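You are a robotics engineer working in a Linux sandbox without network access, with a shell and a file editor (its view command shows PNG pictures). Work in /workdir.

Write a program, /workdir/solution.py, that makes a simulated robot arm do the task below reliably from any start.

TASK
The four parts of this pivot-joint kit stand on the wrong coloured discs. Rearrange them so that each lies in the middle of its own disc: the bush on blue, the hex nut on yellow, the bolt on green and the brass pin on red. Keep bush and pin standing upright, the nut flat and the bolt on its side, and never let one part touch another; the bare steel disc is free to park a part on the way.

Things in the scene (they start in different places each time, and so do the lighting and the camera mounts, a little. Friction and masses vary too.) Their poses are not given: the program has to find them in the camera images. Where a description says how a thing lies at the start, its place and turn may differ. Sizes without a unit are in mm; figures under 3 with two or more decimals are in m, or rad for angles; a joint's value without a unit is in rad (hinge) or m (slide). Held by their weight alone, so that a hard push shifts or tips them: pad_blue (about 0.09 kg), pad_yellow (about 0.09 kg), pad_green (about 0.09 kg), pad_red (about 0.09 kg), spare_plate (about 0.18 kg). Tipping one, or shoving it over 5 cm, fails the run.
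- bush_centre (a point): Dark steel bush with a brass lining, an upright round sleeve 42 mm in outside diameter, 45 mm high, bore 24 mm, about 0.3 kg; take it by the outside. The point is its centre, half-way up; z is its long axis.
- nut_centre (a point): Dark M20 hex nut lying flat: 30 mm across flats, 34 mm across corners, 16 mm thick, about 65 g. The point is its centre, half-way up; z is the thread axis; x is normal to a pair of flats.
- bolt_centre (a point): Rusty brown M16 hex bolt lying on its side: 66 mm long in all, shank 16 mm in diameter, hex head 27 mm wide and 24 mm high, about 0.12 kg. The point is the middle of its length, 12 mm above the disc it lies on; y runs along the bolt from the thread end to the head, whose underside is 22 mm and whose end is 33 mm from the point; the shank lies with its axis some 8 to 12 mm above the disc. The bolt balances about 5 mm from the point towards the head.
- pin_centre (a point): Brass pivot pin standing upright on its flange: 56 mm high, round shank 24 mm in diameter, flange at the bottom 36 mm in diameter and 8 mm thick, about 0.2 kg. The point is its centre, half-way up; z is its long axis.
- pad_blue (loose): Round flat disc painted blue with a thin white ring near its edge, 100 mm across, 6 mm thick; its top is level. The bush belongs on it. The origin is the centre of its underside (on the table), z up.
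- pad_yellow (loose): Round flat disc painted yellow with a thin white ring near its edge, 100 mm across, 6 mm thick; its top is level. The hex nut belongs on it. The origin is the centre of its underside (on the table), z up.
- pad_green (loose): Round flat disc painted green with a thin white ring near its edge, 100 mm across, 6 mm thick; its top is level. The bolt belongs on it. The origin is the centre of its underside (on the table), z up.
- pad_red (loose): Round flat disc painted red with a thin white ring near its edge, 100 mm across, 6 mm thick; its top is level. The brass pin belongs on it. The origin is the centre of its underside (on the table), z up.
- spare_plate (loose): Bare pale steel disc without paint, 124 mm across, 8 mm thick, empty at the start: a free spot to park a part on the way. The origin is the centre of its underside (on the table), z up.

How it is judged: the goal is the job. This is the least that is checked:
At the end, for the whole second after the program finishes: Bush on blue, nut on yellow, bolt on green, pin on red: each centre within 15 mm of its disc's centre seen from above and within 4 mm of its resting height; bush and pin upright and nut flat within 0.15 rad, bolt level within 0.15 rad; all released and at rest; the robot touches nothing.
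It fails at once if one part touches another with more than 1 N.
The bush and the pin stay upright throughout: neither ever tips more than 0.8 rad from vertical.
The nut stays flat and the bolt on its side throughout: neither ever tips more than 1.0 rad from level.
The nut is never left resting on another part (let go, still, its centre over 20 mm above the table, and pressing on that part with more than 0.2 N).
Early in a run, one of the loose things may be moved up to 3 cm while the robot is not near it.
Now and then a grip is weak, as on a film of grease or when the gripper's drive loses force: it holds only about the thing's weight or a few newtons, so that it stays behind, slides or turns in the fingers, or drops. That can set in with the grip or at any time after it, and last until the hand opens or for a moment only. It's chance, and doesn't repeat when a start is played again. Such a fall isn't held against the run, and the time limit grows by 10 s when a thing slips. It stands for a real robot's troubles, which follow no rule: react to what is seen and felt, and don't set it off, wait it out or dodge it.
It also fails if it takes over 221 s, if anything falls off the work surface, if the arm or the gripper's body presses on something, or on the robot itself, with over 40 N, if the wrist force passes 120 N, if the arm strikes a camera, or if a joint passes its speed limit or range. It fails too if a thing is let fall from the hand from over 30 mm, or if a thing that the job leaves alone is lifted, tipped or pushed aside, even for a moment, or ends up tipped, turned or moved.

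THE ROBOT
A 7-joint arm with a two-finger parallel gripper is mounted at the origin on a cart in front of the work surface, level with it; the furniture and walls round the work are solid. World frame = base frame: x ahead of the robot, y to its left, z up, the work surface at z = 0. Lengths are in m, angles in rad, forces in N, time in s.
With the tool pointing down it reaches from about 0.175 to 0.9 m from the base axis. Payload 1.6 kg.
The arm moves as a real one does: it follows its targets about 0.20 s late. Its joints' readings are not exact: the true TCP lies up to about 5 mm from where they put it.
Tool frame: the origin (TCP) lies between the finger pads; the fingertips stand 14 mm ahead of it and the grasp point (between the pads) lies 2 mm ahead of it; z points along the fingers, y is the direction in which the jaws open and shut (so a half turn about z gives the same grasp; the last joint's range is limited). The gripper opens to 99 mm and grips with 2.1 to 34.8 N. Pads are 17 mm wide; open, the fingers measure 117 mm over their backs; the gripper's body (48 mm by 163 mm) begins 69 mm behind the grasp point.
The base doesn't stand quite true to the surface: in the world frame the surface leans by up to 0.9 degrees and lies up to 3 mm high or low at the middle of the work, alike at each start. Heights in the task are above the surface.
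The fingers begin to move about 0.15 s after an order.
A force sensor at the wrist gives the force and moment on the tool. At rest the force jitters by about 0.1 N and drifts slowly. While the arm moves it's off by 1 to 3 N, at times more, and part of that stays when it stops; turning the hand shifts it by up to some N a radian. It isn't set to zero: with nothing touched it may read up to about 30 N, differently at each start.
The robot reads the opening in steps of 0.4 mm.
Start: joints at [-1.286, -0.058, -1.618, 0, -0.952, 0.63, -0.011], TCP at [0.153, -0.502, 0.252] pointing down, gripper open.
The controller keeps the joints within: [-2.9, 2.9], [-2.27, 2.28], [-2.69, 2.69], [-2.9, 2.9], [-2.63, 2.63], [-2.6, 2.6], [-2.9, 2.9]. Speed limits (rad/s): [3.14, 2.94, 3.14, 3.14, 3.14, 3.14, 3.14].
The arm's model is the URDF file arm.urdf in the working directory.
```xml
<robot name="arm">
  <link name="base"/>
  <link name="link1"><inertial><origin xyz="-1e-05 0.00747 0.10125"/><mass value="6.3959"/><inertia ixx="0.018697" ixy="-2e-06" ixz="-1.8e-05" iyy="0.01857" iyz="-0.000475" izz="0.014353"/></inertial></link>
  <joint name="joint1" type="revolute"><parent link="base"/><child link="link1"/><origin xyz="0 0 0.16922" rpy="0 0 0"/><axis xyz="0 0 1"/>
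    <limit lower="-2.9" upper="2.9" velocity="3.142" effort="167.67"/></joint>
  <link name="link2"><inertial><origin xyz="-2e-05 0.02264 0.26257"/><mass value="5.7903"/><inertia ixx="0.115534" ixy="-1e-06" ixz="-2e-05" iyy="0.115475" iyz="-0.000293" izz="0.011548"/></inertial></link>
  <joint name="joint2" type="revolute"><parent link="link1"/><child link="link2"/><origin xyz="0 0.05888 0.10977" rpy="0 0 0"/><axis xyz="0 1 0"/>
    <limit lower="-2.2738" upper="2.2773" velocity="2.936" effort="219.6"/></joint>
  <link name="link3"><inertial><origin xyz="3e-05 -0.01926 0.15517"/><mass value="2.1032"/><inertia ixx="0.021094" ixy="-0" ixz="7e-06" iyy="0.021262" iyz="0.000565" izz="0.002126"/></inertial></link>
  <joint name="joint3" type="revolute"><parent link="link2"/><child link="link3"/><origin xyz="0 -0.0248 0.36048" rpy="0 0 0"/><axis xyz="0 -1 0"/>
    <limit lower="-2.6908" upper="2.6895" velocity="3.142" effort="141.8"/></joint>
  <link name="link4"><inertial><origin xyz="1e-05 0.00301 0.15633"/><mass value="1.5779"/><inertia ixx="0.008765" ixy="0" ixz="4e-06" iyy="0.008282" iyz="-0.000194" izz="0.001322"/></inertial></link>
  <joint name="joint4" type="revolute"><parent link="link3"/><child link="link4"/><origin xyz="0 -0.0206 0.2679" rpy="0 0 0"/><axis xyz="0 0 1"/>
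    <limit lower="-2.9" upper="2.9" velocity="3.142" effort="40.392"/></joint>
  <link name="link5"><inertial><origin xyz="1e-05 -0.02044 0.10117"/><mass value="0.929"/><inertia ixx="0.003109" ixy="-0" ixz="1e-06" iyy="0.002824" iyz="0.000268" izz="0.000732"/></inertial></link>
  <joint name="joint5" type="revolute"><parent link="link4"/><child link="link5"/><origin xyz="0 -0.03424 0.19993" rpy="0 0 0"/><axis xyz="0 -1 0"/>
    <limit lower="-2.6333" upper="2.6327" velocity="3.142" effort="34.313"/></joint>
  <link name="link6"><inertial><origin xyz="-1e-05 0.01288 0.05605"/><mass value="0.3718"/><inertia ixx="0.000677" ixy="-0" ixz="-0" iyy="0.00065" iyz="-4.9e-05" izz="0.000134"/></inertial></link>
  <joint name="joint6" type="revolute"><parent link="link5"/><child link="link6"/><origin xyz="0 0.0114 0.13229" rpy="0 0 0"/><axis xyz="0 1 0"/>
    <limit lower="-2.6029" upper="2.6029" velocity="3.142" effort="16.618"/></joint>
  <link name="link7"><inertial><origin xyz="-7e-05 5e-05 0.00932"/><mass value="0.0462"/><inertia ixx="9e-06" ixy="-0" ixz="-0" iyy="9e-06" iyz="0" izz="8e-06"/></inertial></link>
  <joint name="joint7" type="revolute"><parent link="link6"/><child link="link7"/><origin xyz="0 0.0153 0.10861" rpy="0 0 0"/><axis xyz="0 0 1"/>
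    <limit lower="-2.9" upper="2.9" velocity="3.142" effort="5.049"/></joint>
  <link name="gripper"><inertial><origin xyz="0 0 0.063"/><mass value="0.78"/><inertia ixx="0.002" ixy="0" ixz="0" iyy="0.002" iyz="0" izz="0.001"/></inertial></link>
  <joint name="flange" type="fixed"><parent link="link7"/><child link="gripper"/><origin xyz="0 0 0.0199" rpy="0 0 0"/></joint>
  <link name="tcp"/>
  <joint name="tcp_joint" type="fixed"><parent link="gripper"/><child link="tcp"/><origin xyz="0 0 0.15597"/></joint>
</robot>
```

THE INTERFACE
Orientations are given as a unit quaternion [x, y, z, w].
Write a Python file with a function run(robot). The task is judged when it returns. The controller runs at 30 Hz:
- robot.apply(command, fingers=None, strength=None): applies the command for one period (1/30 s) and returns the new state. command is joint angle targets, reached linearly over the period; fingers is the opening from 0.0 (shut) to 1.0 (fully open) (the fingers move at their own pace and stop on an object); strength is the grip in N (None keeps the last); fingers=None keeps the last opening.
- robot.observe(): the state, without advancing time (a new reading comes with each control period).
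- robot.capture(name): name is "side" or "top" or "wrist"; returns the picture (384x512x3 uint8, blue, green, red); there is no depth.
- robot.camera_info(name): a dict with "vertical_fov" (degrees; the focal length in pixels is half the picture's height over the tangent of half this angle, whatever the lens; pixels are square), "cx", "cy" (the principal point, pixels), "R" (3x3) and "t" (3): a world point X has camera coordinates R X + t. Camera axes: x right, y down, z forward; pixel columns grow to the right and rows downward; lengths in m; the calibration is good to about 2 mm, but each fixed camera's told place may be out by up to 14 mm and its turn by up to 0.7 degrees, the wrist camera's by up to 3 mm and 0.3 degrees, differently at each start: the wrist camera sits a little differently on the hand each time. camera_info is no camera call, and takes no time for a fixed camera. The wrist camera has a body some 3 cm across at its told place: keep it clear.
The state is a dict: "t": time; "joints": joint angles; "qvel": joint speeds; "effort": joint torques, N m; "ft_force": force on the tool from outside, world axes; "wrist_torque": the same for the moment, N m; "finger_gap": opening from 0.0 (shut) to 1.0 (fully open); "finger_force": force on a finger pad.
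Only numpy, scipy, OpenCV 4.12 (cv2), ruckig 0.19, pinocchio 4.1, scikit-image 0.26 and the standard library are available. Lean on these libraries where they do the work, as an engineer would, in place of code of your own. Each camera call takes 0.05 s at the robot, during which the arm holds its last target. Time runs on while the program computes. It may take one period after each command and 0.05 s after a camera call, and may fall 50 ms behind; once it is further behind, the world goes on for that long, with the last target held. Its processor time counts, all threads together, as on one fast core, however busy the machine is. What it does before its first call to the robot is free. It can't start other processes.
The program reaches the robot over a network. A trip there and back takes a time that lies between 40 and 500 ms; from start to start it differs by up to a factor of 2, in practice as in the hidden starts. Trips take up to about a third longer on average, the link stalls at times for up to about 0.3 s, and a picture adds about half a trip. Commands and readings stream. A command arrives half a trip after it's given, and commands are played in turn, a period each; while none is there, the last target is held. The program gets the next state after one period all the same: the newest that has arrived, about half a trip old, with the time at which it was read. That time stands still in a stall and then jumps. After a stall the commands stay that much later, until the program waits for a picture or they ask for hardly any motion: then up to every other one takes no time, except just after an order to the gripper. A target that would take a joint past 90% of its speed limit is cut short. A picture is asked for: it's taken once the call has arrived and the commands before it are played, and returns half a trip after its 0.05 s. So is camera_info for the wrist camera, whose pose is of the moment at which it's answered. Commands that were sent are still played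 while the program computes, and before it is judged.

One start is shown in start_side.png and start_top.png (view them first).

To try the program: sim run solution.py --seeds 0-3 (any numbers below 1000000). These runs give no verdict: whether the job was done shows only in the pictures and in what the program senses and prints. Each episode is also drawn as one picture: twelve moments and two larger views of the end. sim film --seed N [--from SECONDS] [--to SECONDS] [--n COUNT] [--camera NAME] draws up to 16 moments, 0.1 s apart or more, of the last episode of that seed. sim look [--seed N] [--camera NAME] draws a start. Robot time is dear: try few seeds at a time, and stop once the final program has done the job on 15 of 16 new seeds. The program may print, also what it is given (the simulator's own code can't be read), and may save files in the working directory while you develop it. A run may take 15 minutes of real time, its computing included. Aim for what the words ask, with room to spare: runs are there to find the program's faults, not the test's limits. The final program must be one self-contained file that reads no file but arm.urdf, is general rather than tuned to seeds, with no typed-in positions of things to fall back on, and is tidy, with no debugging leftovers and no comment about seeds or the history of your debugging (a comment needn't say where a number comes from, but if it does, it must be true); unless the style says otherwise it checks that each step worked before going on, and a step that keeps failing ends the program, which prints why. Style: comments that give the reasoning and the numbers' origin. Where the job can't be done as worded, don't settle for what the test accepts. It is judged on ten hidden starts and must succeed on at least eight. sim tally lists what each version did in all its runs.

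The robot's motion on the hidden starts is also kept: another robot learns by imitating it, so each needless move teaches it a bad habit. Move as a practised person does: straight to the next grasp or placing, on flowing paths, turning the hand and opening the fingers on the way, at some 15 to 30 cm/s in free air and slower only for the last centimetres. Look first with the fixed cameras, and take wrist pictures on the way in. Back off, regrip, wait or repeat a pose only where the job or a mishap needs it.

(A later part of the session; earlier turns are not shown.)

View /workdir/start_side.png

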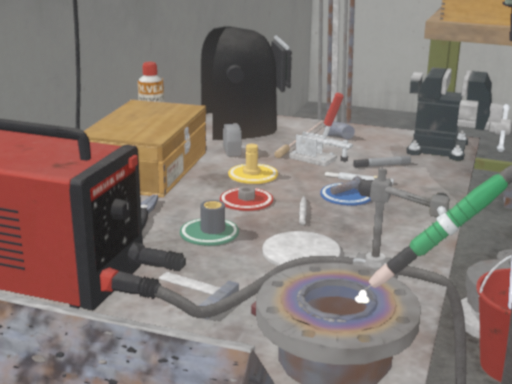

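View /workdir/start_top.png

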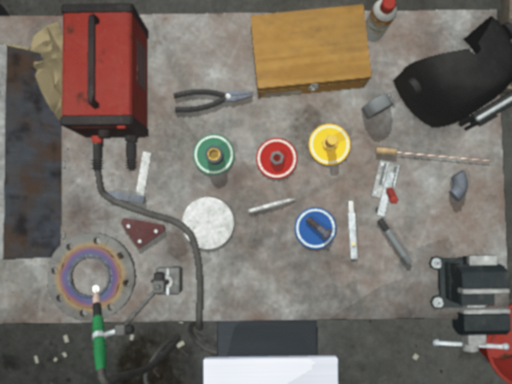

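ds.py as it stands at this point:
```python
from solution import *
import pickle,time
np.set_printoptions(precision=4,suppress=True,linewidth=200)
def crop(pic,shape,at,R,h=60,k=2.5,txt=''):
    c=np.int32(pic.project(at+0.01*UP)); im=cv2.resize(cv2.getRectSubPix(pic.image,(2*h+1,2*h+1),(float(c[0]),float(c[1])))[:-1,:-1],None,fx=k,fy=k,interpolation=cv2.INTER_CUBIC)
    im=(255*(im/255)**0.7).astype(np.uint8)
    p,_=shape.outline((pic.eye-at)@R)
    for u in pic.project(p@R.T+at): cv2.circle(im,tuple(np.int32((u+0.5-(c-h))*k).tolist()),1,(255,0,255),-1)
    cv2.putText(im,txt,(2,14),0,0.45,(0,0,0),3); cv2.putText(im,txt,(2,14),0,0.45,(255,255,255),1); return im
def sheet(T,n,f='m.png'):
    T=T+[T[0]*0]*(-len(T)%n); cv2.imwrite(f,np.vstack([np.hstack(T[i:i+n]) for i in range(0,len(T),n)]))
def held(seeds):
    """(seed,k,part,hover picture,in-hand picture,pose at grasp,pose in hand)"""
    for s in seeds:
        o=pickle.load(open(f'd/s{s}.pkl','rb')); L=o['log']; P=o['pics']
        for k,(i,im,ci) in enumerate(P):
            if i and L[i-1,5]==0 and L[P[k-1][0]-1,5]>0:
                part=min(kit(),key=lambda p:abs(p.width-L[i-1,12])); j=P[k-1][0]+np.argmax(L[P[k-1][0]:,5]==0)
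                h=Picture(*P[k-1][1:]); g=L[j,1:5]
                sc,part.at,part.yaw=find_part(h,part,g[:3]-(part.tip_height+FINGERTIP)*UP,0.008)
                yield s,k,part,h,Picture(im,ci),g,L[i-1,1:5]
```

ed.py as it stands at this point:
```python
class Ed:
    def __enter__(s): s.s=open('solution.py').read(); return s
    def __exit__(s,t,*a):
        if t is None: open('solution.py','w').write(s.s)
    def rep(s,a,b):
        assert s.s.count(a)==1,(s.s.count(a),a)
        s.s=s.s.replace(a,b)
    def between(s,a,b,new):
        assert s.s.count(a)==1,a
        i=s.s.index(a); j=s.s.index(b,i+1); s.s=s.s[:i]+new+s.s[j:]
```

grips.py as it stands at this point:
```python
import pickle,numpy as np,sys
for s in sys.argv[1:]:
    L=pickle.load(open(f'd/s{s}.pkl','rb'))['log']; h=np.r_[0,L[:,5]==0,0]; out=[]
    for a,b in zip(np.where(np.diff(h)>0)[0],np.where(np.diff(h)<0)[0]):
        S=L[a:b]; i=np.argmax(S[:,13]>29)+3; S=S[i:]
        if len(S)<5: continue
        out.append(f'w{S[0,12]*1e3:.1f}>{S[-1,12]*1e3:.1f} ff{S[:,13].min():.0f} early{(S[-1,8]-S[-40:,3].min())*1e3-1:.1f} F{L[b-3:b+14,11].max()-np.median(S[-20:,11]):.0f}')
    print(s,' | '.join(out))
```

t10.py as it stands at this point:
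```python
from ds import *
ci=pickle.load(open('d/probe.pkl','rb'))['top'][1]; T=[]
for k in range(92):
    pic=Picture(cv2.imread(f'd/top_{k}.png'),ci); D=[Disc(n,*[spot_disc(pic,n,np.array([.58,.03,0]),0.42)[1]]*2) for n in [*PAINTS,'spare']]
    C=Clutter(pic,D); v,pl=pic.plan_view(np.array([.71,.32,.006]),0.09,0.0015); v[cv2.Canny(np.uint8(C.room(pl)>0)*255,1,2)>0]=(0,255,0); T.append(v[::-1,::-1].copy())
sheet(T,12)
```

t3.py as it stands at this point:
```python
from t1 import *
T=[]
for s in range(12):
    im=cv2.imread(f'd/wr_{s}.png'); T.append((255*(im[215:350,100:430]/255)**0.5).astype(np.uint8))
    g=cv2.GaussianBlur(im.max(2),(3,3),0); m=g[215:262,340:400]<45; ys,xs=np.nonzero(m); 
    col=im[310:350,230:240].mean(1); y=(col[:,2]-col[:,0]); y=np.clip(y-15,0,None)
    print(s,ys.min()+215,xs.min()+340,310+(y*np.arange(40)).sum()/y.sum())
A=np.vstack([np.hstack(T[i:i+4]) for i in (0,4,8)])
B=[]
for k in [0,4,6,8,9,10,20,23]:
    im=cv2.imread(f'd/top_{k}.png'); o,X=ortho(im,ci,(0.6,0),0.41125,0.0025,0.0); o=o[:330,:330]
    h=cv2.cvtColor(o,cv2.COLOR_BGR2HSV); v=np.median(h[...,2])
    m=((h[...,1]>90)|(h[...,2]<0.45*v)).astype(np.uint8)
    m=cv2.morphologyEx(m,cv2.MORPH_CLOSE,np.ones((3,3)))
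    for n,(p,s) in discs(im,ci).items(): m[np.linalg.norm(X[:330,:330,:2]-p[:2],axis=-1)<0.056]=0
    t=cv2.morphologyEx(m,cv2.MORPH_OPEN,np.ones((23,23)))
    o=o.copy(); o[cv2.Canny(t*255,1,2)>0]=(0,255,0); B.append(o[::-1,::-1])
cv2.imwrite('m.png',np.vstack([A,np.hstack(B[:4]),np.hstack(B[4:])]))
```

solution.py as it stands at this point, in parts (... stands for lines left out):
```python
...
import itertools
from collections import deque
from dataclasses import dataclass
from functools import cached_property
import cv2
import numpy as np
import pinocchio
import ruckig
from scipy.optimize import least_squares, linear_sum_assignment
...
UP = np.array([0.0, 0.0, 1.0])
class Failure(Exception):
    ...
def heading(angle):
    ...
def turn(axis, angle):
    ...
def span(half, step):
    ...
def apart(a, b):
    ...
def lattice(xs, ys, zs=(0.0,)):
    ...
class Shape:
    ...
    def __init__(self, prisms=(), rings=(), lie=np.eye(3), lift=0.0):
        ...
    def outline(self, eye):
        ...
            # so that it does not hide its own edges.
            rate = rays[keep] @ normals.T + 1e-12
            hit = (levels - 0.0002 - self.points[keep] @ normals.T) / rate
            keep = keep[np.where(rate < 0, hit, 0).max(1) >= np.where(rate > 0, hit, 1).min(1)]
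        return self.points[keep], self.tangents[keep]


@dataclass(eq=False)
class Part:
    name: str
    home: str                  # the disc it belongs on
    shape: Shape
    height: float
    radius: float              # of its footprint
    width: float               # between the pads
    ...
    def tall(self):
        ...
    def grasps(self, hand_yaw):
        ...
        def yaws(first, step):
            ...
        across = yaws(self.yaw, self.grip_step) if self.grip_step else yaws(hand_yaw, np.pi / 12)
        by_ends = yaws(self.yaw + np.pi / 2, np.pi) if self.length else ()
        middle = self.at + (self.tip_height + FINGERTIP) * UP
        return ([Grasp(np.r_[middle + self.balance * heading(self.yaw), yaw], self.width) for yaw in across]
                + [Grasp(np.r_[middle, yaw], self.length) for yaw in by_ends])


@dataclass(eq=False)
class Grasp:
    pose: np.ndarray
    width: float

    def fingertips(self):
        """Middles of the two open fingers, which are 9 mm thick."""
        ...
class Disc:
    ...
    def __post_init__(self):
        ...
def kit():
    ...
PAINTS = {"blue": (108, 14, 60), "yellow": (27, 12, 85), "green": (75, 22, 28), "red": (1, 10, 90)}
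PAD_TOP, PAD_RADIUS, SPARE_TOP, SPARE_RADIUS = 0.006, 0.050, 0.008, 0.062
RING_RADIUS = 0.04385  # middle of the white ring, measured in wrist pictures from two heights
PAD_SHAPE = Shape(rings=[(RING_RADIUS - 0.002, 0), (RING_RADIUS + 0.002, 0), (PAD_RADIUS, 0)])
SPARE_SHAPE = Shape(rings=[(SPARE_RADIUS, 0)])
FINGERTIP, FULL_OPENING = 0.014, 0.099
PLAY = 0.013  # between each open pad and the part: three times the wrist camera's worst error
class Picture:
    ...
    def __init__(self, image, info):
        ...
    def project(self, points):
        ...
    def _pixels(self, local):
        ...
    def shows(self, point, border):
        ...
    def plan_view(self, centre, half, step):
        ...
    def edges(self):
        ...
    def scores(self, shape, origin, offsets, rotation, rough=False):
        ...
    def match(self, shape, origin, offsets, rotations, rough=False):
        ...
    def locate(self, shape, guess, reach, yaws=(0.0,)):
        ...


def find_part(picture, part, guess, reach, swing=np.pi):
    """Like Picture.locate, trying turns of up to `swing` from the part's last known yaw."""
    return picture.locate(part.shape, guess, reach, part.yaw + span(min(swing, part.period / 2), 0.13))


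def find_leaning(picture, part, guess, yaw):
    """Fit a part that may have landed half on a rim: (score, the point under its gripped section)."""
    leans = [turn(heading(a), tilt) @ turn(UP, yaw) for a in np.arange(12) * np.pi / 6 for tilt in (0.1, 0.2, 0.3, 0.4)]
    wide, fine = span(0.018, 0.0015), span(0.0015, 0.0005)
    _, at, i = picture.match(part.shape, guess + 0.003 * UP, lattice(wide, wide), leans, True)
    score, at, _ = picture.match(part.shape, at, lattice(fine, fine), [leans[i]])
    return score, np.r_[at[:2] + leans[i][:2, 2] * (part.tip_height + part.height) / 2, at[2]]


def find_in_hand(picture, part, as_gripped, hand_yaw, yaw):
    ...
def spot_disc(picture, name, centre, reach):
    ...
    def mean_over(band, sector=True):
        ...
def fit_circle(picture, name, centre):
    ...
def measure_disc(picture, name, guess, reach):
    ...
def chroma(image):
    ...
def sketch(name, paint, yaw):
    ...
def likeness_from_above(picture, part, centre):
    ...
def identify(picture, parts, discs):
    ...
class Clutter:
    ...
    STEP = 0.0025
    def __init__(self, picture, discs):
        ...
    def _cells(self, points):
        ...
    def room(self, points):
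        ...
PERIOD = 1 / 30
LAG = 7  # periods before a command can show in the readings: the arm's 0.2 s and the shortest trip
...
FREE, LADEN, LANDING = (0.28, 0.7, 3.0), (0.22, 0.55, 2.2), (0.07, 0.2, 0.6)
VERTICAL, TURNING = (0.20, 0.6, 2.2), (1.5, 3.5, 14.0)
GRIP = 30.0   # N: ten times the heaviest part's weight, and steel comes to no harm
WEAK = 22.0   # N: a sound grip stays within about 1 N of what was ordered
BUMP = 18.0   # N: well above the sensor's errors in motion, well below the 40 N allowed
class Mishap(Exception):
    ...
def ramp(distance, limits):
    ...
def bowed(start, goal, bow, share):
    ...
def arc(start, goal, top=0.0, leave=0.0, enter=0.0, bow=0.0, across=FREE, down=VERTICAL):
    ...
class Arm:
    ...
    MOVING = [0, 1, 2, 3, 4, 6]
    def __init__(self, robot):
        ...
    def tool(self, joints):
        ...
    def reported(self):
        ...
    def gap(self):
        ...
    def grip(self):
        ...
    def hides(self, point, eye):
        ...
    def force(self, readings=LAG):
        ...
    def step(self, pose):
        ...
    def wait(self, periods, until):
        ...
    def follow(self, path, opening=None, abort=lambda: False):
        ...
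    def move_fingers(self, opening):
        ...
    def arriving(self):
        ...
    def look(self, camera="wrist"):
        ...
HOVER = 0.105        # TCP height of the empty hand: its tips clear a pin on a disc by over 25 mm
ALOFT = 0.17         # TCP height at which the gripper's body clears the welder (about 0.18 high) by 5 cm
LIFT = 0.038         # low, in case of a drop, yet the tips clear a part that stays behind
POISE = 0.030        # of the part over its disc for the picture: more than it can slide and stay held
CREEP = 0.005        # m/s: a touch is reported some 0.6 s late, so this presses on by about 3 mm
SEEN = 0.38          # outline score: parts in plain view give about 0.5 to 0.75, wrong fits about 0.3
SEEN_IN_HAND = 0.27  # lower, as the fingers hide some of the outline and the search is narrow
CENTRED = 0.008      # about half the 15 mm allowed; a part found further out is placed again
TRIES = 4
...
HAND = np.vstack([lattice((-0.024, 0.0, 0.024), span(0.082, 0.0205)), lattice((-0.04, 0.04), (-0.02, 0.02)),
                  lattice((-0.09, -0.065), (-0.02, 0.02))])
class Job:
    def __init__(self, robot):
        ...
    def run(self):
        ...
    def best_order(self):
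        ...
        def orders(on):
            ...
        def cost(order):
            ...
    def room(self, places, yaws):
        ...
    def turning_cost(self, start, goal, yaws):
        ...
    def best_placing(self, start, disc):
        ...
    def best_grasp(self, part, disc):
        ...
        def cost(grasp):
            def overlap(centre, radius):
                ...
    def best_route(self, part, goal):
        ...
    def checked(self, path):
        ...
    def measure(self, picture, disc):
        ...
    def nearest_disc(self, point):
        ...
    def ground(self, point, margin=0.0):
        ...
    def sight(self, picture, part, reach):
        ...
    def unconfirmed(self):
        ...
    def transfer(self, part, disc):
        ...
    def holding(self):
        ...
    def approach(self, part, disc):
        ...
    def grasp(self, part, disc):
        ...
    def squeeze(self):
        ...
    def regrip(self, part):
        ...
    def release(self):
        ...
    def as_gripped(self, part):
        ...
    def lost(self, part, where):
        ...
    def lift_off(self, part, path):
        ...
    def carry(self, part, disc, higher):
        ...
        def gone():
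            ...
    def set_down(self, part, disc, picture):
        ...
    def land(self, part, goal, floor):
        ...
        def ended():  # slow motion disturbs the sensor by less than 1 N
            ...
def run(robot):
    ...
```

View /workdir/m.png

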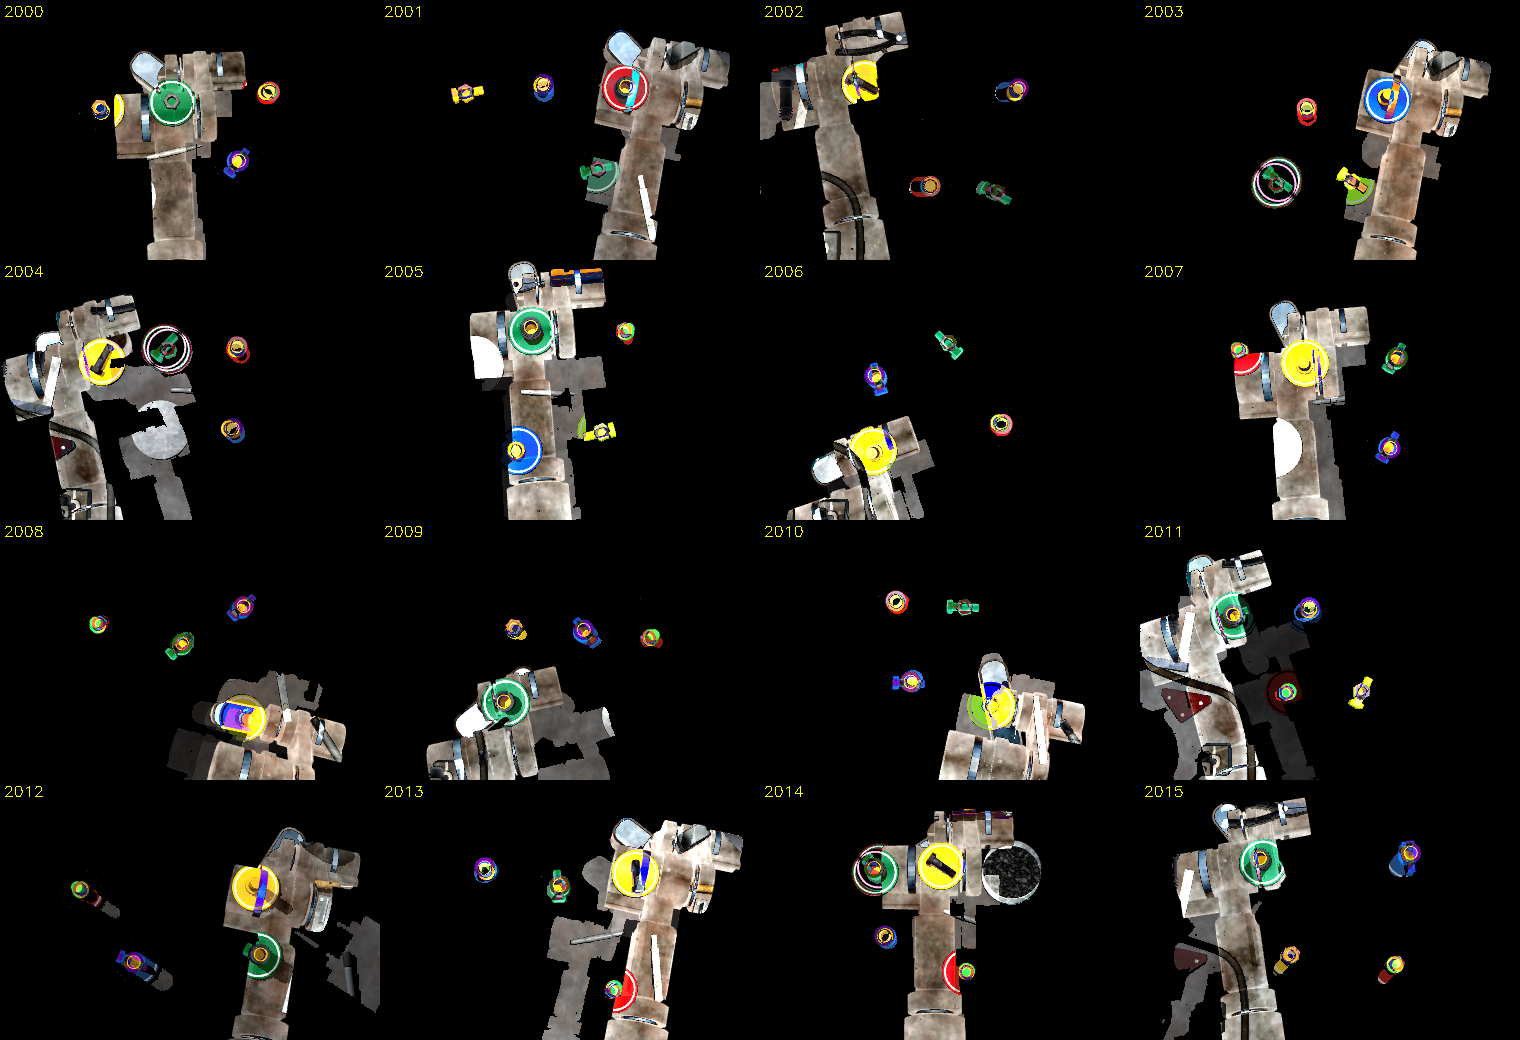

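```bash
cd /workdir; for s in 2003 2004 2014; do p=$(sim film --seed $s --from 0 --to 15 --n 16 --camera top | awk '{print $2}'); cp $p d/g_$s.png; done; python - <<'E'
import cv2,numpy as np
T=[]
for s in (2003,2004,2014):
    f=cv2.imread(f'd/g_{s}.png'); h,w=f.shape[0]//4,f.shape[1]//4; F=[f[i*h:i*h+h,j*w:j*w+w] for i in range(4) for j in range(4)]
    for k,b in enumerate(F):
        d=cv2.convertScaleAbs(cv2.absdiff(F[0],b),alpha=2)[40:190,70:260].copy(); cv2.putText(d,f'{s} {k}s',(3,12),0,.4,(0,255,255),1); T.append(d)
cv2.imwrite('m.png',np.vstack([np.hstack(T[i:i+8]) for i in range(0,48,8)]))
E
grep -A10 "seed 2014:" d/final.txt
```

View /workdir/m.png

```text
seed 2014: ran (50.95 s, 0.88 s of it while the program computed)
  peaks (forces smoothed over 0.04 s; joint_speed as a share of its limit): {'wrist_N': 8.66, 'joint_speed': 0.53}
  printed:
    nut set on spare at 10.9 s
    pin set on red at 19.5 s
    bush set on blue at 28.1 s
    bolt set on green at 37.1 s
    nut: the grip feels weak (3 N), gripping afresh
    nut set on yellow at 47.4 s
    bush is seen 1 mm from the middle of blue
    nut is seen 1 mm from the middle of yellow
```

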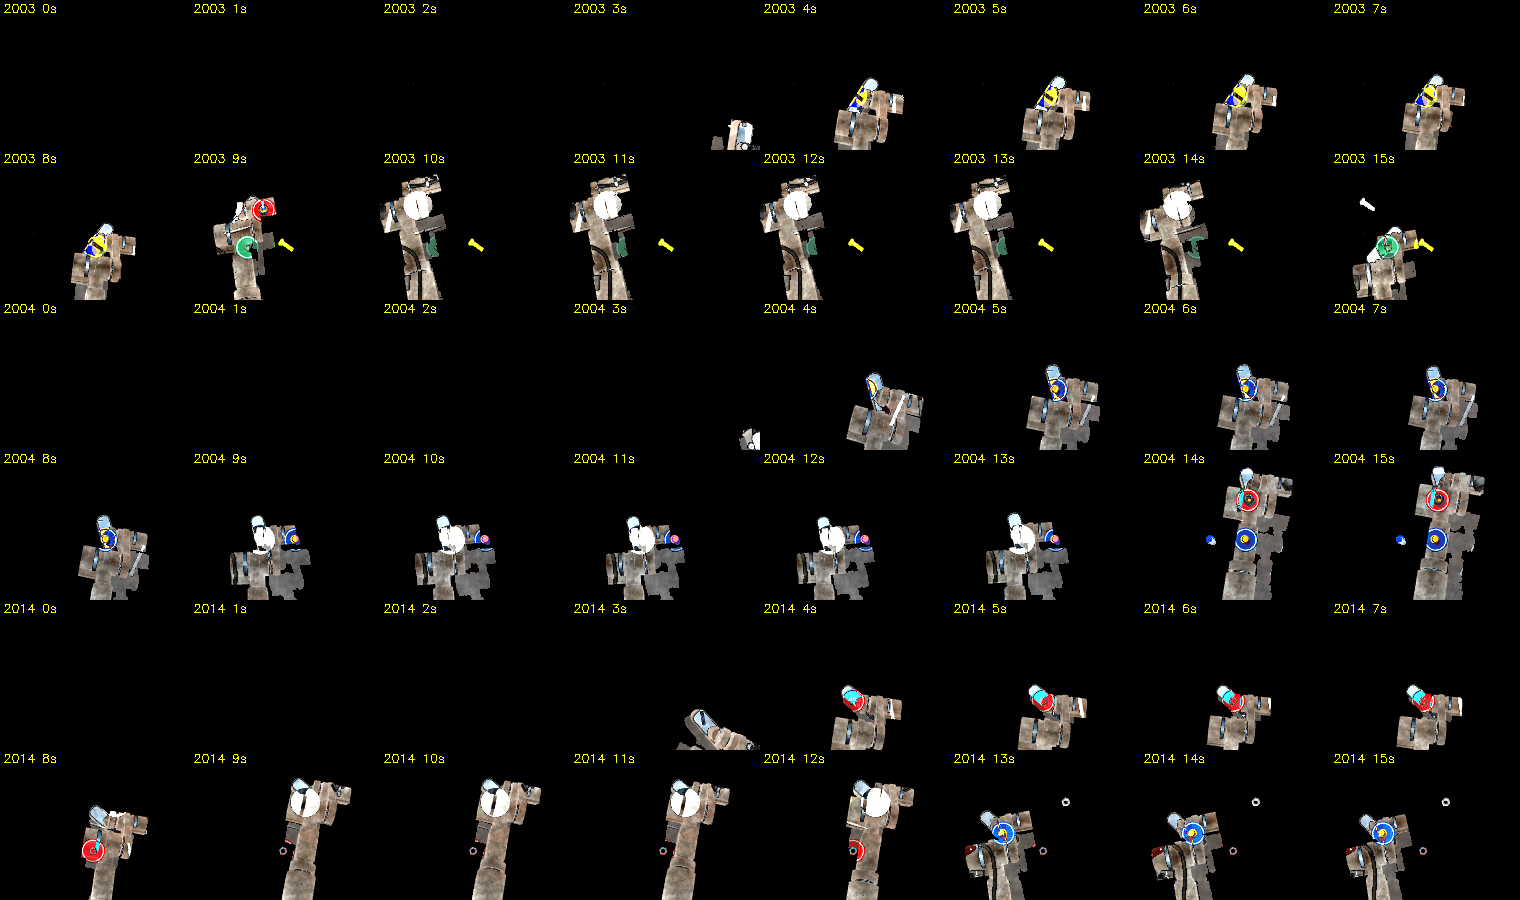

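```bash
cd /workdir; grep -A9 "seed 2004:" d/final.txt | grep " at "; for s in 2003 2004 2014; do p=$(sim film --seed $s --from 17 --to 47 --n 16 --camera top | awk '{print $2}'); cp $p d/h_$s.png; done; python - <<'E'
import cv2,numpy as np
T=[]
for s in (2003,2004,2014):
    f=cv2.imread(f'd/h_{s}.png'); h,w=f.shape[0]//4,f.shape[1]//4; F=[f[i*h:i*h+h,j*w:j*w+w] for i in range(4) for j in range(4)]; a=cv2.imread(f'd/g_{s}.png')[:h,:w]
    for k,b in enumerate(F):
        d=cv2.convertScaleAbs(cv2.absdiff(a,b),alpha=2)[40:190,70:260].copy(); cv2.putText(d,f'{s} {17+2*k}s',(3,12),0,.4,(0,255,255),1); T.append(d)
cv2.imwrite('m.png',np.vstack([np.hstack(T[i:i+8]) for i in range(0,48,8)]))
E
cp $(sim film --seed 2014 --from 40.2 --to 43.2 --n 16 --camera wrist | awk '{print $2}') m2.png
```

View /workdir/m.png

View /workdir/m2.png

```text
    pin set on spare at 11.7 s
    bush set on blue at 22.0 s
    pin set on red at 31.6 s
    nut set on spare at 41.2 s
    bolt set on green at 51.2 s
    nut set on yellow at 60.7 s
```

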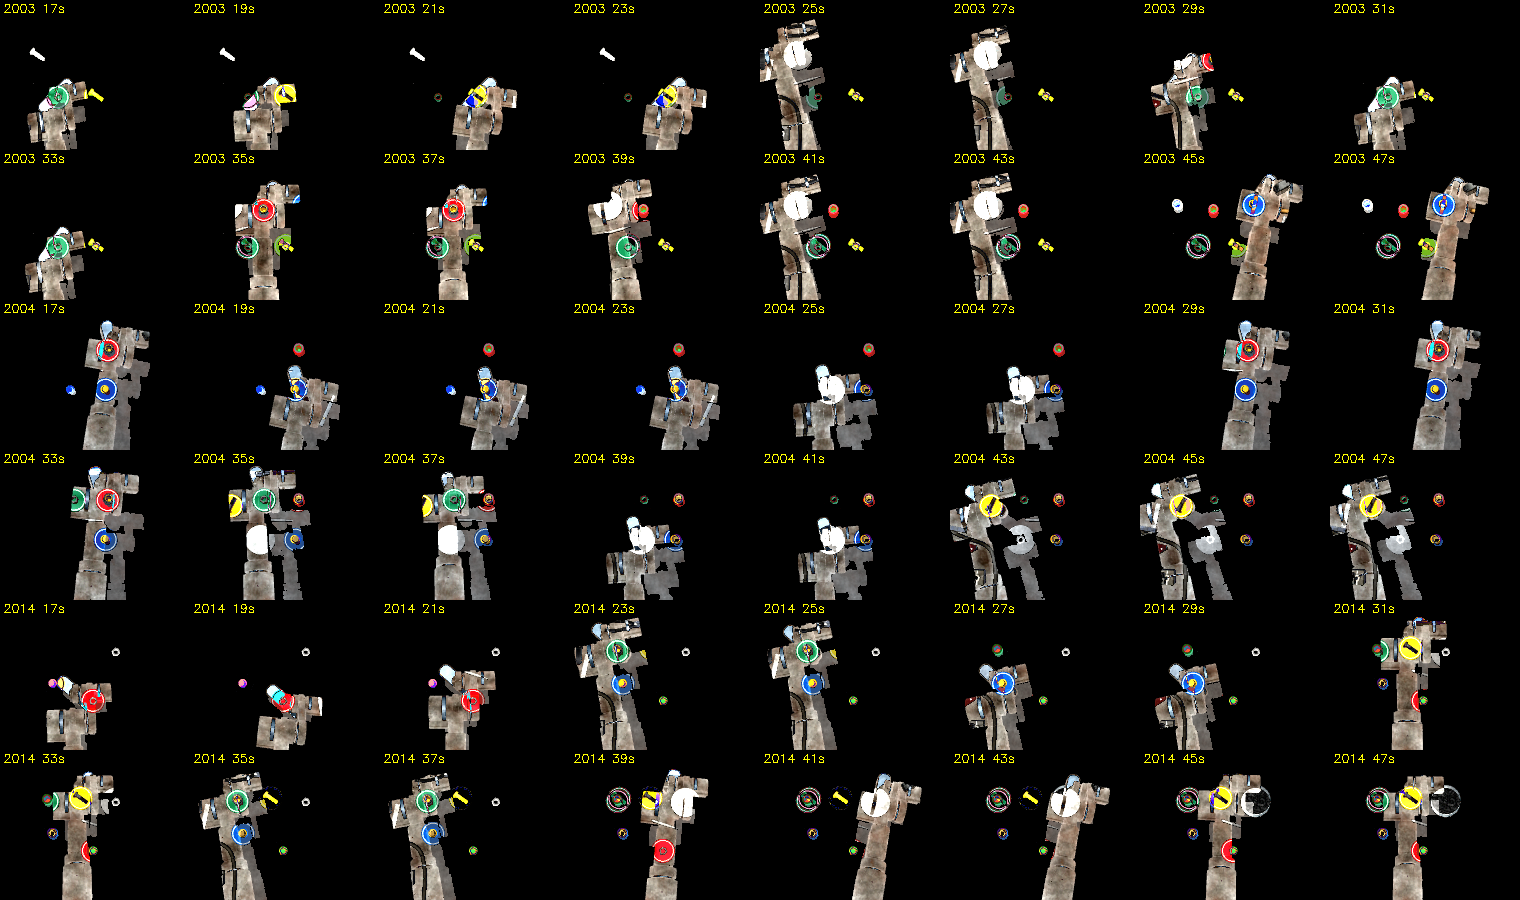

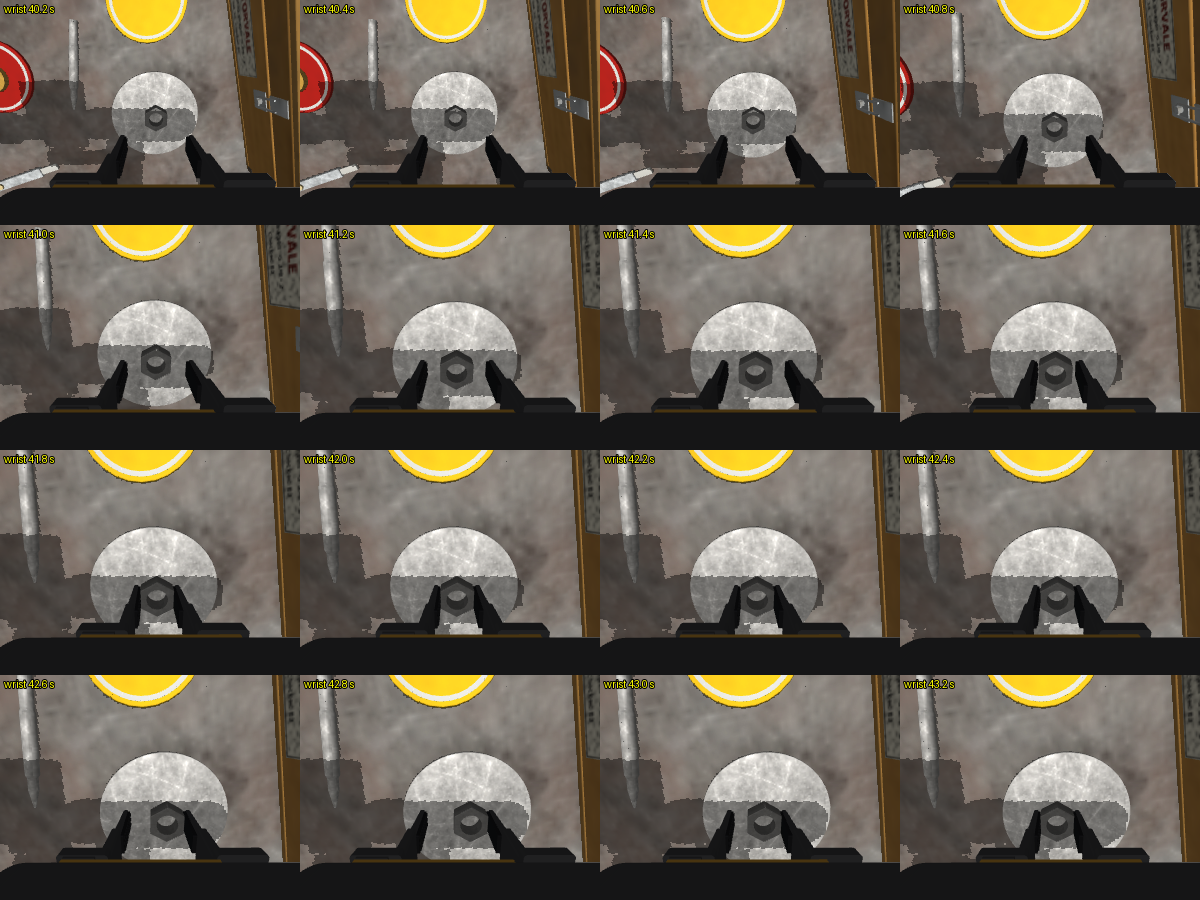

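```bash
cd /workdir; cat > t13.py <<'E'
from ds import *
from scipy.stats import theilslopes
def wrist(s):
    o=pickle.load(open(f'd/s{s}.pkl','rb')); L=o['log']
    return [(Picture(im,ci),L[min(i+2,len(L)-1),12],L[i-1,1:5]) for i,im,ci in o['pics'] if ci['vertical_fov']>60]
M=np.array([[0.0004,0.9603,0.279,-0.0754],[-1,0.0006,-0.0004,0.0055],[-0.0006,-0.279,0.9603,-0.1364]])
if __name__=='__main__':
  img=np.full((900,1500,3),255,np.uint8); rng=np.random.default_rng(1)
  for s in [0,1,2,3,4,5,10,12,58,71,81]:
    W=wrist(s); col=rng.integers(0,220,3).tolist(); pts=[]
    for v in range(222,322):
        R=[]
        for pic,g,_ in W:
            row=pic.image[v].astype(float).mean(1); d=np.flatnonzero(np.convolve(row<40,np.ones(3),'same')==3)
            if len(d)<2 or d[0]<6 or d[-1]>505: continue
            def edge(i,sg):
                p=row[i:i+6*sg:sg]; 
                return i+sg*(np.clip((p[-1]-p)/max(p[-1]-p[0],1),0,1).sum()-0.5)
            R.append((g,edge(d[0],-1),edge(d[-1],1)))
        if len(R)<6: continue
        R=np.array(R); a,b=theilslopes(R[:,2]-R[:,1],R[:,0],method='joint')[:2]; ok=abs(R[:,2]-R[:,1]-a*R[:,0]-b)<1.2
        if ok.sum()<6 or np.ptp(R[ok,0])<.03: continue
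        a,b=np.polyfit(R[ok,0],(R[:,2]-R[:,1])[ok],1); z=pic.focal/a; u=np.median(R[ok,1:].mean(1))
        X=M@np.r_[(u-pic.centre[0])/a,(v-pic.centre[1])/a,z,1]; t=b/a/2; pts.append([v,X[0]*1e3,t*1e3,X[2]*1e3,X[1]*1e3])
        cv2.circle(img,(int(100+t*1e4),int(700+X[2]*1e4)),2,col,-1); cv2.circle(img,(int(1300+X[0]*1e4),int(700+X[2]*1e4)),2,col,-1)
    pts=np.array(pts); print(s,len(pts),pts[0].round(1),pts[:6].mean(0).round(1))
    if s==10: print(pts[::3].round(1))
  for z in range(-70,20,10): cv2.line(img,(0,700+z*10),(1500,700+z*10),(200,200,200)); cv2.putText(img,str(z),(0,700+z*10),0,.5,(0,0,0))
  for x in range(100,1500,100): cv2.line(img,(x,0),(x,900),(200,200,200))
  z=cv2.resize((255*(wrist(10)[0][0].image[220:345,300:490]/255)**.5).astype(np.uint8),None,fx=4,fy=4,interpolation=cv2.INTER_NEAREST)
  cv2.imwrite('m.png',np.vstack([img,np.pad(z,((0,0),(0,740),(0,0)))]))
E
python t13.py
```

View /workdir/m.png

```text
0 86 [235.   -6.8   6.5  10.4  -1.3] [237.5  -6.9   6.7   7.1  -1.3]
Traceback (most recent call last):
  File "/workdir/t13.py", line 26, in <module>
    pts=np.array(pts); print(s,len(pts),pts[0].round(1),pts[:6].mean(0).round(1))
                                        ~~~^^^
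IndexError: index 0 is out of bounds for axis 0 with size 0
```

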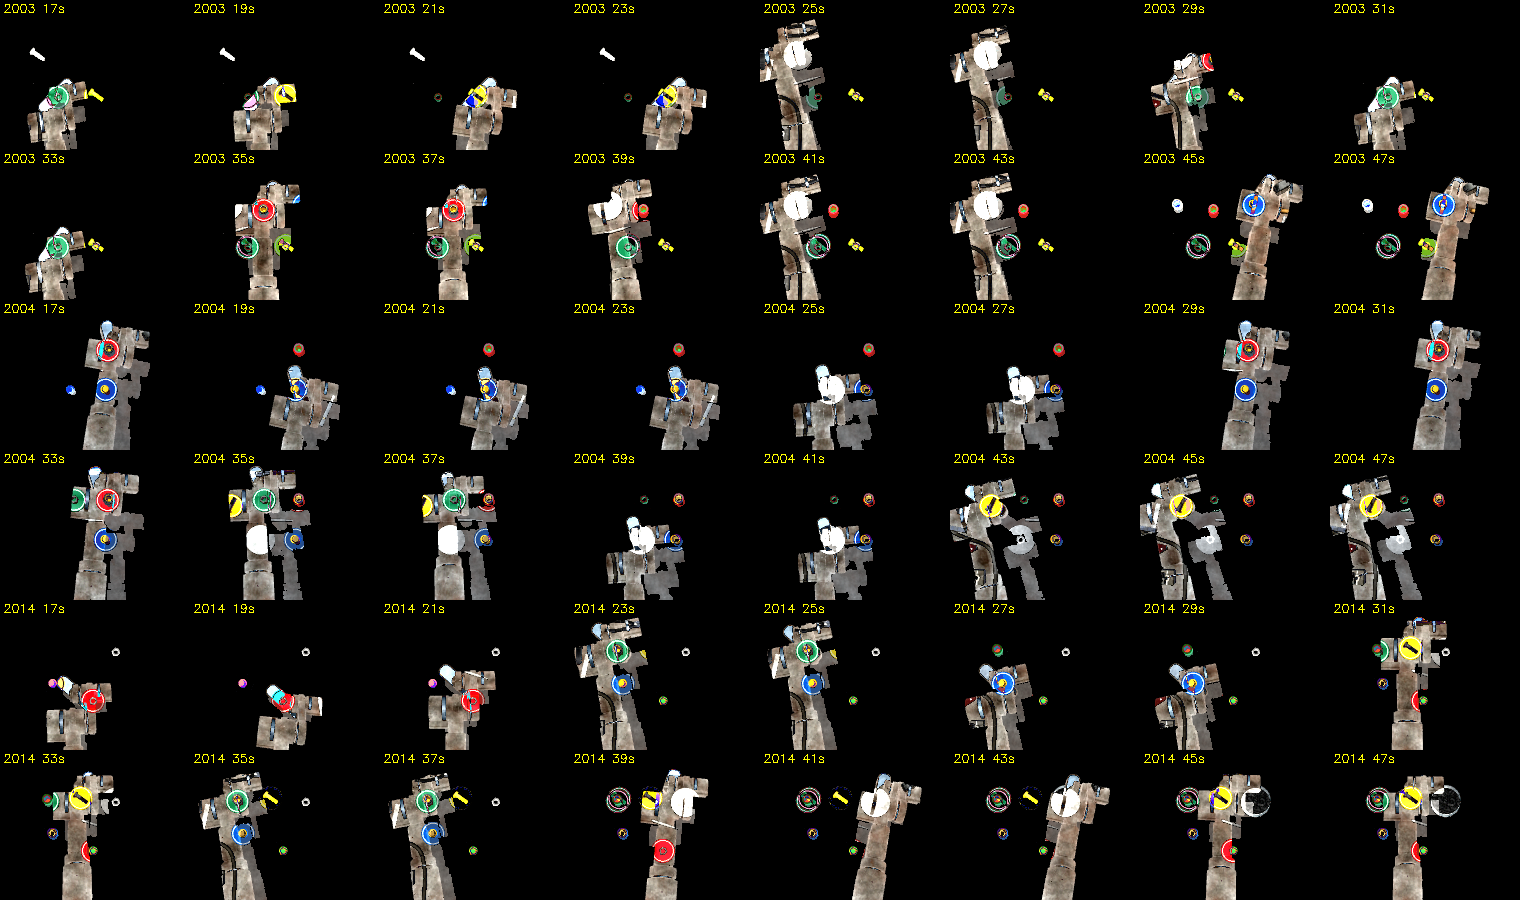

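```bash
cd /workdir; sed -i 's/row<40/row<np.median(pic.image[350:370,200:300])+14/; s/    pts=np.array(pts); print/    if not pts: continue\n    pts=np.array(pts); print/; s/if s==10: print/if s in(0,12): print/' t13.py; python t13.py
```

View /workdir/m.png

```text
0 85 [235.   -7.    6.5  10.   -1.3] [237.5  -7.2   6.6   6.5  -1.2]
[[235.   -7.    6.5  10.   -1.3]
 [238.   -6.9   6.7   6.5  -1.3]
 [241.   -7.4   6.7   2.2  -1.2]
 [244.   -7.7   6.8  -1.7  -1.2]
 [247.   -7.3   7.2  -4.2  -1.3]
 [250.   -7.6   7.2  -7.7  -1.3]
 [253.   -7.7   7.3 -10.8  -1.2]
 [256.   -7.3   7.6 -13.   -1.3]
 [259.   -7.1   7.9 -15.3  -1.3]
 [262.   -7.4   7.9 -18.3  -1.3]
 [265.   -7.7   7.9 -21.3  -1.3]
 [268.   -5.9   8.9 -20.8  -1.4]
 [271.  -11.4   8.7 -32.2  -1.4]
 [274.  -11.8   8.6 -34.8  -1.4]
 [277.  -11.3   9.  -36.1  -1.4]
 [280.  -11.4   9.  -38.3  -1.4]
 [283.  -11.4   9.1 -40.2  -1.4]
 [286.  -11.5   9.1 -42.2  -1.4]
 [289.  -11.5   9.2 -44.   -1.4]
 [292.  -11.6   9.3 -45.9  -1.4]
 [295.  -11.5   9.4 -47.4  -1.4]
 [298.  -11.2   9.7 -48.6  -1.5]
 [301.  -11.4   9.7 -50.4  -1.5]
 [304.  -11.4   9.8 -52.   -1.5]
 [309.  -16.9  28.2 -61.6  -1.5]
 [312.  -16.9  28.3 -62.8  -1.5]
 [315.  -16.9  28.3 -64.   -1.5]
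 [318.  -17.   28.2 -65.4  -1.6]
 [321.  -16.6  28.5 -66.1  -1.6]]
1 41 [244.   -7.1   7.3  -0.6   1.6] [268.8 -10.1   8.6 -27.2   1.6]
2 21 [235.   -7.    6.1  10.   -0.7] [237.8  -6.5   6.6   7.7  -0.7]
3 64 [232.   -8.7   6.6  10.1  -0.4] [234.5  -8.6   6.7   7.2  -0.5]
4 16 [252.   -9.6   7.7 -13.5  -0.4] [277.  -13.    9.1 -38.   -0.4]
5 45 [227.  -10.6   6.5  12.3  -1. ] [229.5 -10.6   6.6   8.9  -1. ]
10 78 [233.   -6.9   6.4  12.7   1.6] [235.5  -6.8   6.7   9.9   1.5]
12 89 [231.   -9.8   6.4   8.9  -0.1] [233.5  -9.5   6.6   6.4  -0.1]
[[231.   -9.8   6.4   8.9  -0.1]
 [234.   -9.6   6.7   5.6  -0.1]
 [237.   -9.5   6.9   2.3  -0.1]
 [240.   -9.6   7.   -1.3  -0. ]
 [243.   -9.6   7.2  -4.6  -0. ]
 [246.   -9.1   7.6  -6.7  -0.2]
 [249.   -9.5   7.6 -10.4  -0.1]
 [252.   -9.7   7.7 -13.6  -0.1]
 [255.   -9.4   8.  -15.8  -0.2]
 [258.   -9.8   7.9 -19.2  -0.1]
 [261.   -9.3   8.3 -20.8  -0.1]
 [264.   -8.1   9.  -21.3  -0.2]
 [267.  -13.8   8.7 -33.2  -0.2]
 [270.  -14.    8.8 -35.7  -0.2]
 [273.  -13.8   9.  -37.5  -0.2]
 [277.  -13.9   9.1 -40.3  -0.2]
 [280.  -13.9   9.1 -42.1  -0.2]
 [283.  -13.8   9.3 -43.8  -0.2]
 [286.  -13.9   9.4 -45.7  -0.2]
 [289.  -14.    9.4 -47.6  -0.2]
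 [292.  -13.9   9.5 -49.1  -0.2]
 [295.  -14.    9.6 -50.8  -0.2]
 [298.  -14.1   9.7 -52.5  -0.2]
 [302.  -19.3  28.3 -61.5  -0.3]
 [305.  -19.1  28.6 -62.5  -0.3]
 [308.  -19.3  28.4 -64.1  -0.2]
 [311.  -19.3  28.3 -65.4  -0.2]
 [314.  -19.2  28.5 -66.6  -0.2]
 [317.  -19.1  14.3 -67.6  10.8]
 [320.  -18.7  14.  -68.3  11.3]]
58 35 [254.  -11.    7.5 -17.8   0.8] [270.3 -14.    8.8 -35.5   0.8]
71 31 [234.   -8.    6.4   9.1  -0.2] [240.3  -7.8   6.8   2.1  -0.2]
81 90 [230.   -9.5   6.4  10.6  -1.7] [232.5 -10.1   6.5   6.4  -1.6]
```

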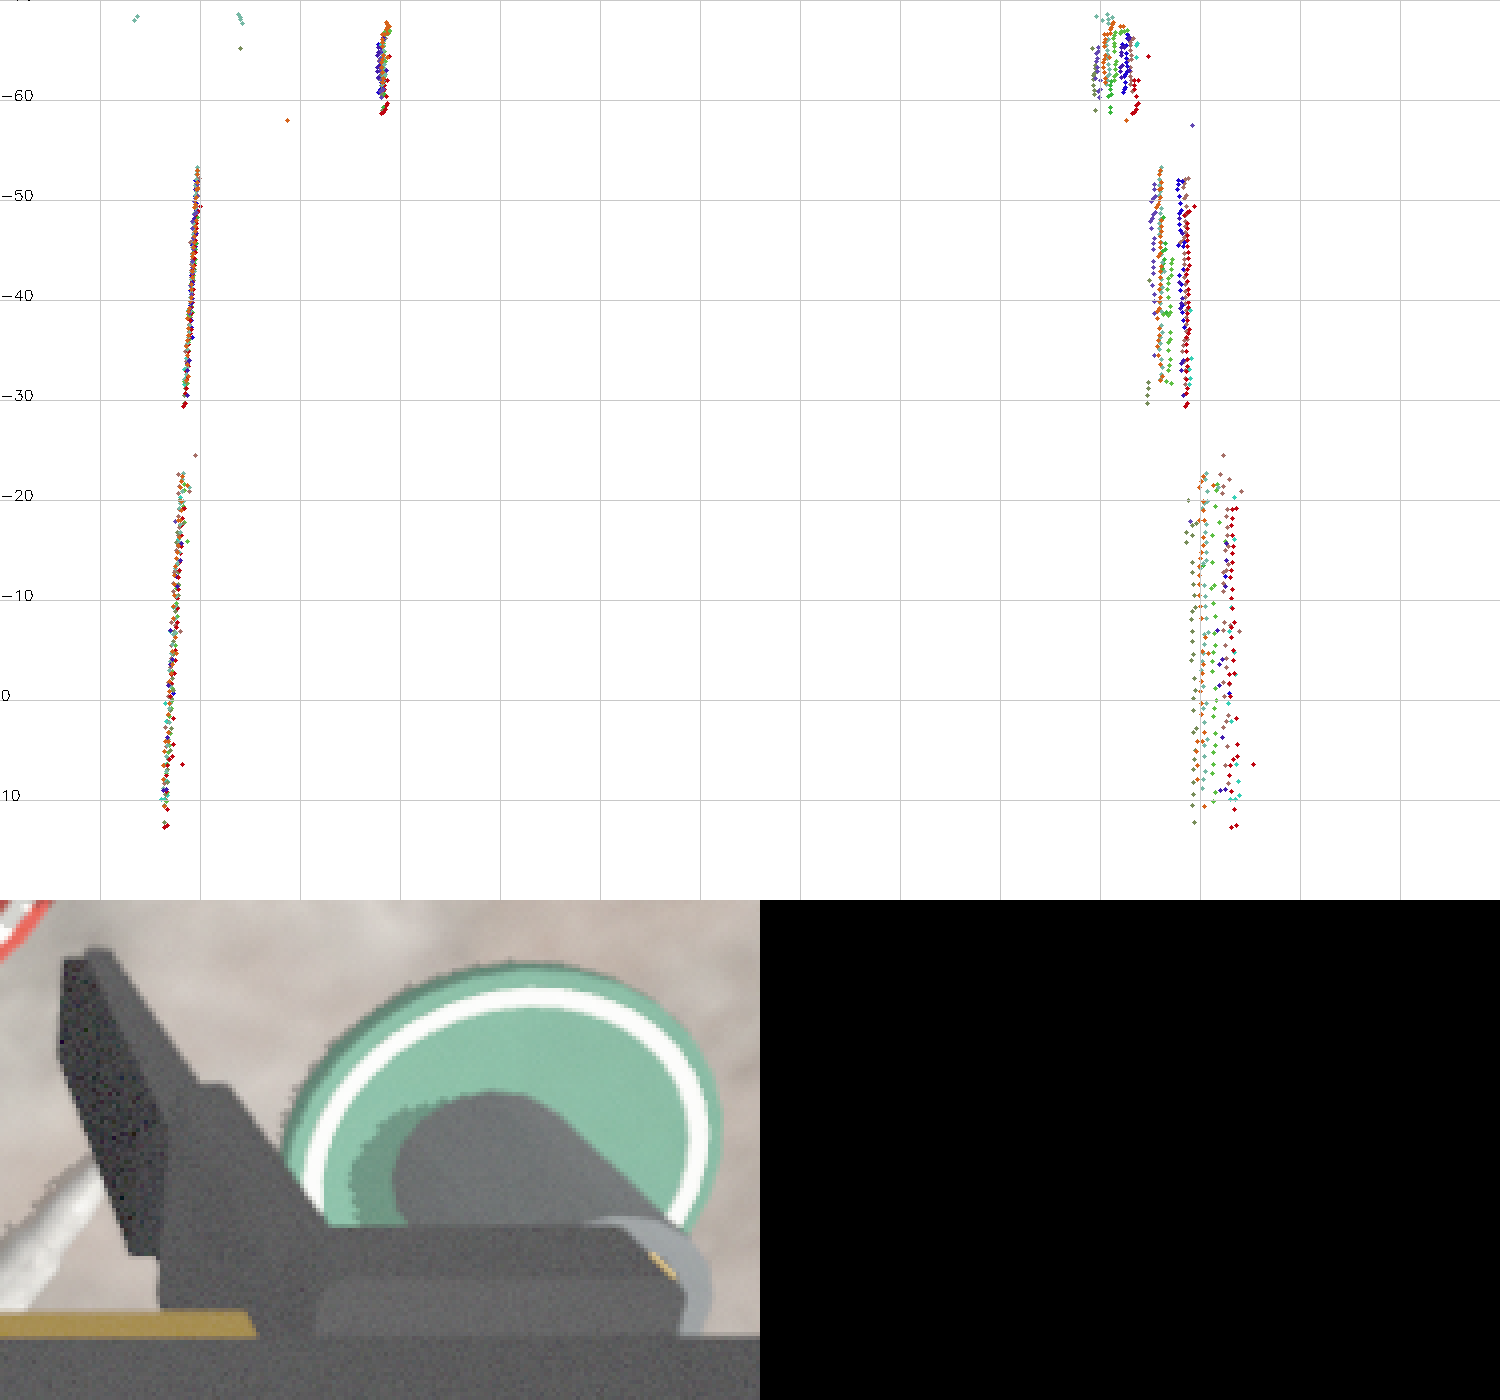

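```bash
cd /workdir; python - <<'E'
from ed import Ed
with Ed() as e:
    e.rep('''@dataclass(eq=False)
class Part:''','''class Fingers:
    """The outline of both fingers as the wrist camera sees it, in the tool frame."""

    # Straight edges from (x, distance outside the pad, z) to the same, in mm.  They were
    # triangulated from wrist pictures at different openings and averaged over many mounts.
    EDGES = [((-8.5, 3.5, 12.0), (-8.5, 6.0, 12.0)), ((-8.5, 6.4, 10.0), (-8.5, 8.1, -20.0)),
             ((-12.7, 6.0, -31.0), (-12.7, 8.0, -31.0)), ((-12.7, 8.6, -32.0), (-12.7, 9.8, -51.0)),
             ((-18.1, 10.0, -60.3), (-18.1, 27.0, -60.3)), ((-18.1, 28.3, -61.0), (-18.1, 28.3, -66.0))]

    def __init__(self, gap):
        ends = np.array(self.EDGES) / 1000 + (0, gap / 2, 0)
        self.ends = np.vstack([ends, ends * (1, -1, 1)])

    def outline(self, _eye):
        first, last = self.ends[:, 0], self.ends[:, 1]
        tangents = (last - first) / np.linalg.norm(last - first, axis=1, keepdims=True)
        return np.linspace(first, last, 8).reshape(-1, 3), np.tile(tangents, (8, 1))


@dataclass(eq=False)
class Part:''')
    e.rep('''def find_leaning(''','''def find_fingers(picture, tool, gap):
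    """(Score, offset in the tool frame) at which the fingers appear, given the tool's pose."""
    at = tool.translation
    for axis, rough in ((span(0.0045, 0.0005), True), (span(0.0012, 0.00015), False)):
        score, at, _ = picture.match(Fingers(gap), at, lattice(axis, axis, axis) @ tool.rotation.T,
                                     [tool.rotation], rough)
    return score, (at - tool.translation) @ tool.rotation


def find_leaning(''')
E
for s in $(seq 13 40) 2003 2004 2014; do p=$(sim look --seed $s --camera wrist | awk '{print $2}'); mv $p d/wr_$s.png; done
cat > t14.py <<'E'
from t13 import *
U,_,V=np.linalg.svd(M[:,:3]); mount=pinocchio.SE3(U@V,M[:,3].copy())
tool=lambda pic:(mount*pinocchio.SE3(pic.R,pic.t)).inverse()
for s in [0,1,2,3,4,5,10,12,58,71,81]:
    R=np.array([np.r_[find_fingers(pic,tool(pic),g)] for pic,g,p in wrist(s) if p[2]>.1])*[1,1e3,1e3,1e3]
    print(s,'min score',R[:,0].min().round(2),np.median(R,0).round(2),'maxdev',abs(R-np.median(R,0)).max(0)[1:].round(2))
ci=pickle.load(open('d/probe.pkl','rb'))['wrist'][1]; R=[]
for s in [*range(41),2003,2004,2014]:
    pic=Picture(cv2.imread(f'd/wr_{s}.png'),ci); R.append(np.r_[s,np.r_[find_fingers(pic,tool(pic),0.0989)]*[1,1e3,1e3,1e3]])
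R=np.array(R); print(R[[0,1,2,3,4,5,10,12,-3,-2,-1]].round(2)); print(R[:41].mean(0),R[:41].std(0),R.min(0),R.max(0),sep='\n')
E
OMP_NUM_THREADS=1 python t14.py
```

```text
0 min score 0.61 [ 0.69  1.35 -1.5   0.35] maxdev [0.15 0.15 0.15]
1 min score 0.69 [0.72 0.93 1.65 0.78] maxdev [0.08 0.   0.22]
2 min score 0.64 [ 0.7   2.15 -0.65  1.8 ] maxdev [0.15 0.   0.3 ]
3 min score 0.71 [ 0.72 -0.35 -0.5   0.3 ] maxdev [0. 0. 0.]
4 min score 0.65 [ 0.71 -0.7  -0.5   3.8 ] maxdev [0.15 0.15 0.3 ]
5 min score 0.69 [ 0.73 -2.15 -1.    2.7 ] maxdev [0.15 0.   0.3 ]
10 min score 0.6 [0.69 1.65 1.5  2.8 ] maxdev [0.15 0.15 0.2 ]
12 min score 0.7 [ 0.73 -1.15 -0.15 -0.65] maxdev [0.15 0.   0.15]
58 min score 0.51 [ 0.72 -1.65  0.65  1.35] maxdev [0.2  0.05 0.35]
71 min score 0.69 [ 0.73  0.85 -0.    1.5 ] maxdev [0.15 0.15 0.3 ]
81 min score 0.65 [ 0.68 -1.3  -1.35 -0.45] maxdev [0.15 0.15 0.3 ]
[[   0.      0.46    1.35   -1.65    0.5 ]
 [   1.      0.41    0.85    1.5     0.7 ]
 [   2.      0.43    2.     -0.5     2.1 ]
 [   3.      0.45   -0.5    -0.65   -0.15]
 [   4.      0.51   -0.8    -0.65    3.7 ]
 [   5.      0.48   -2.35   -1.      2.95]
 [  10.      0.44    1.65    1.35    3.  ]
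 [  12.      0.45   -1.     -0.3    -0.15]
 [2003.      0.56    1.3     1.15    3.95]
 [2004.      0.48   -0.65    0.7     3.5 ]
 [2014.      0.51   -0.15   -1.15    4.5 ]]
[20.      0.4705  0.161  -0.2585  1.3024]
[11.8322  0.0458  1.3258  1.1453  1.3304]
[ 0.      0.3954 -2.85   -2.2    -0.8   ]
[2014.        0.5625    2.15      2.35      4.5   ]
```

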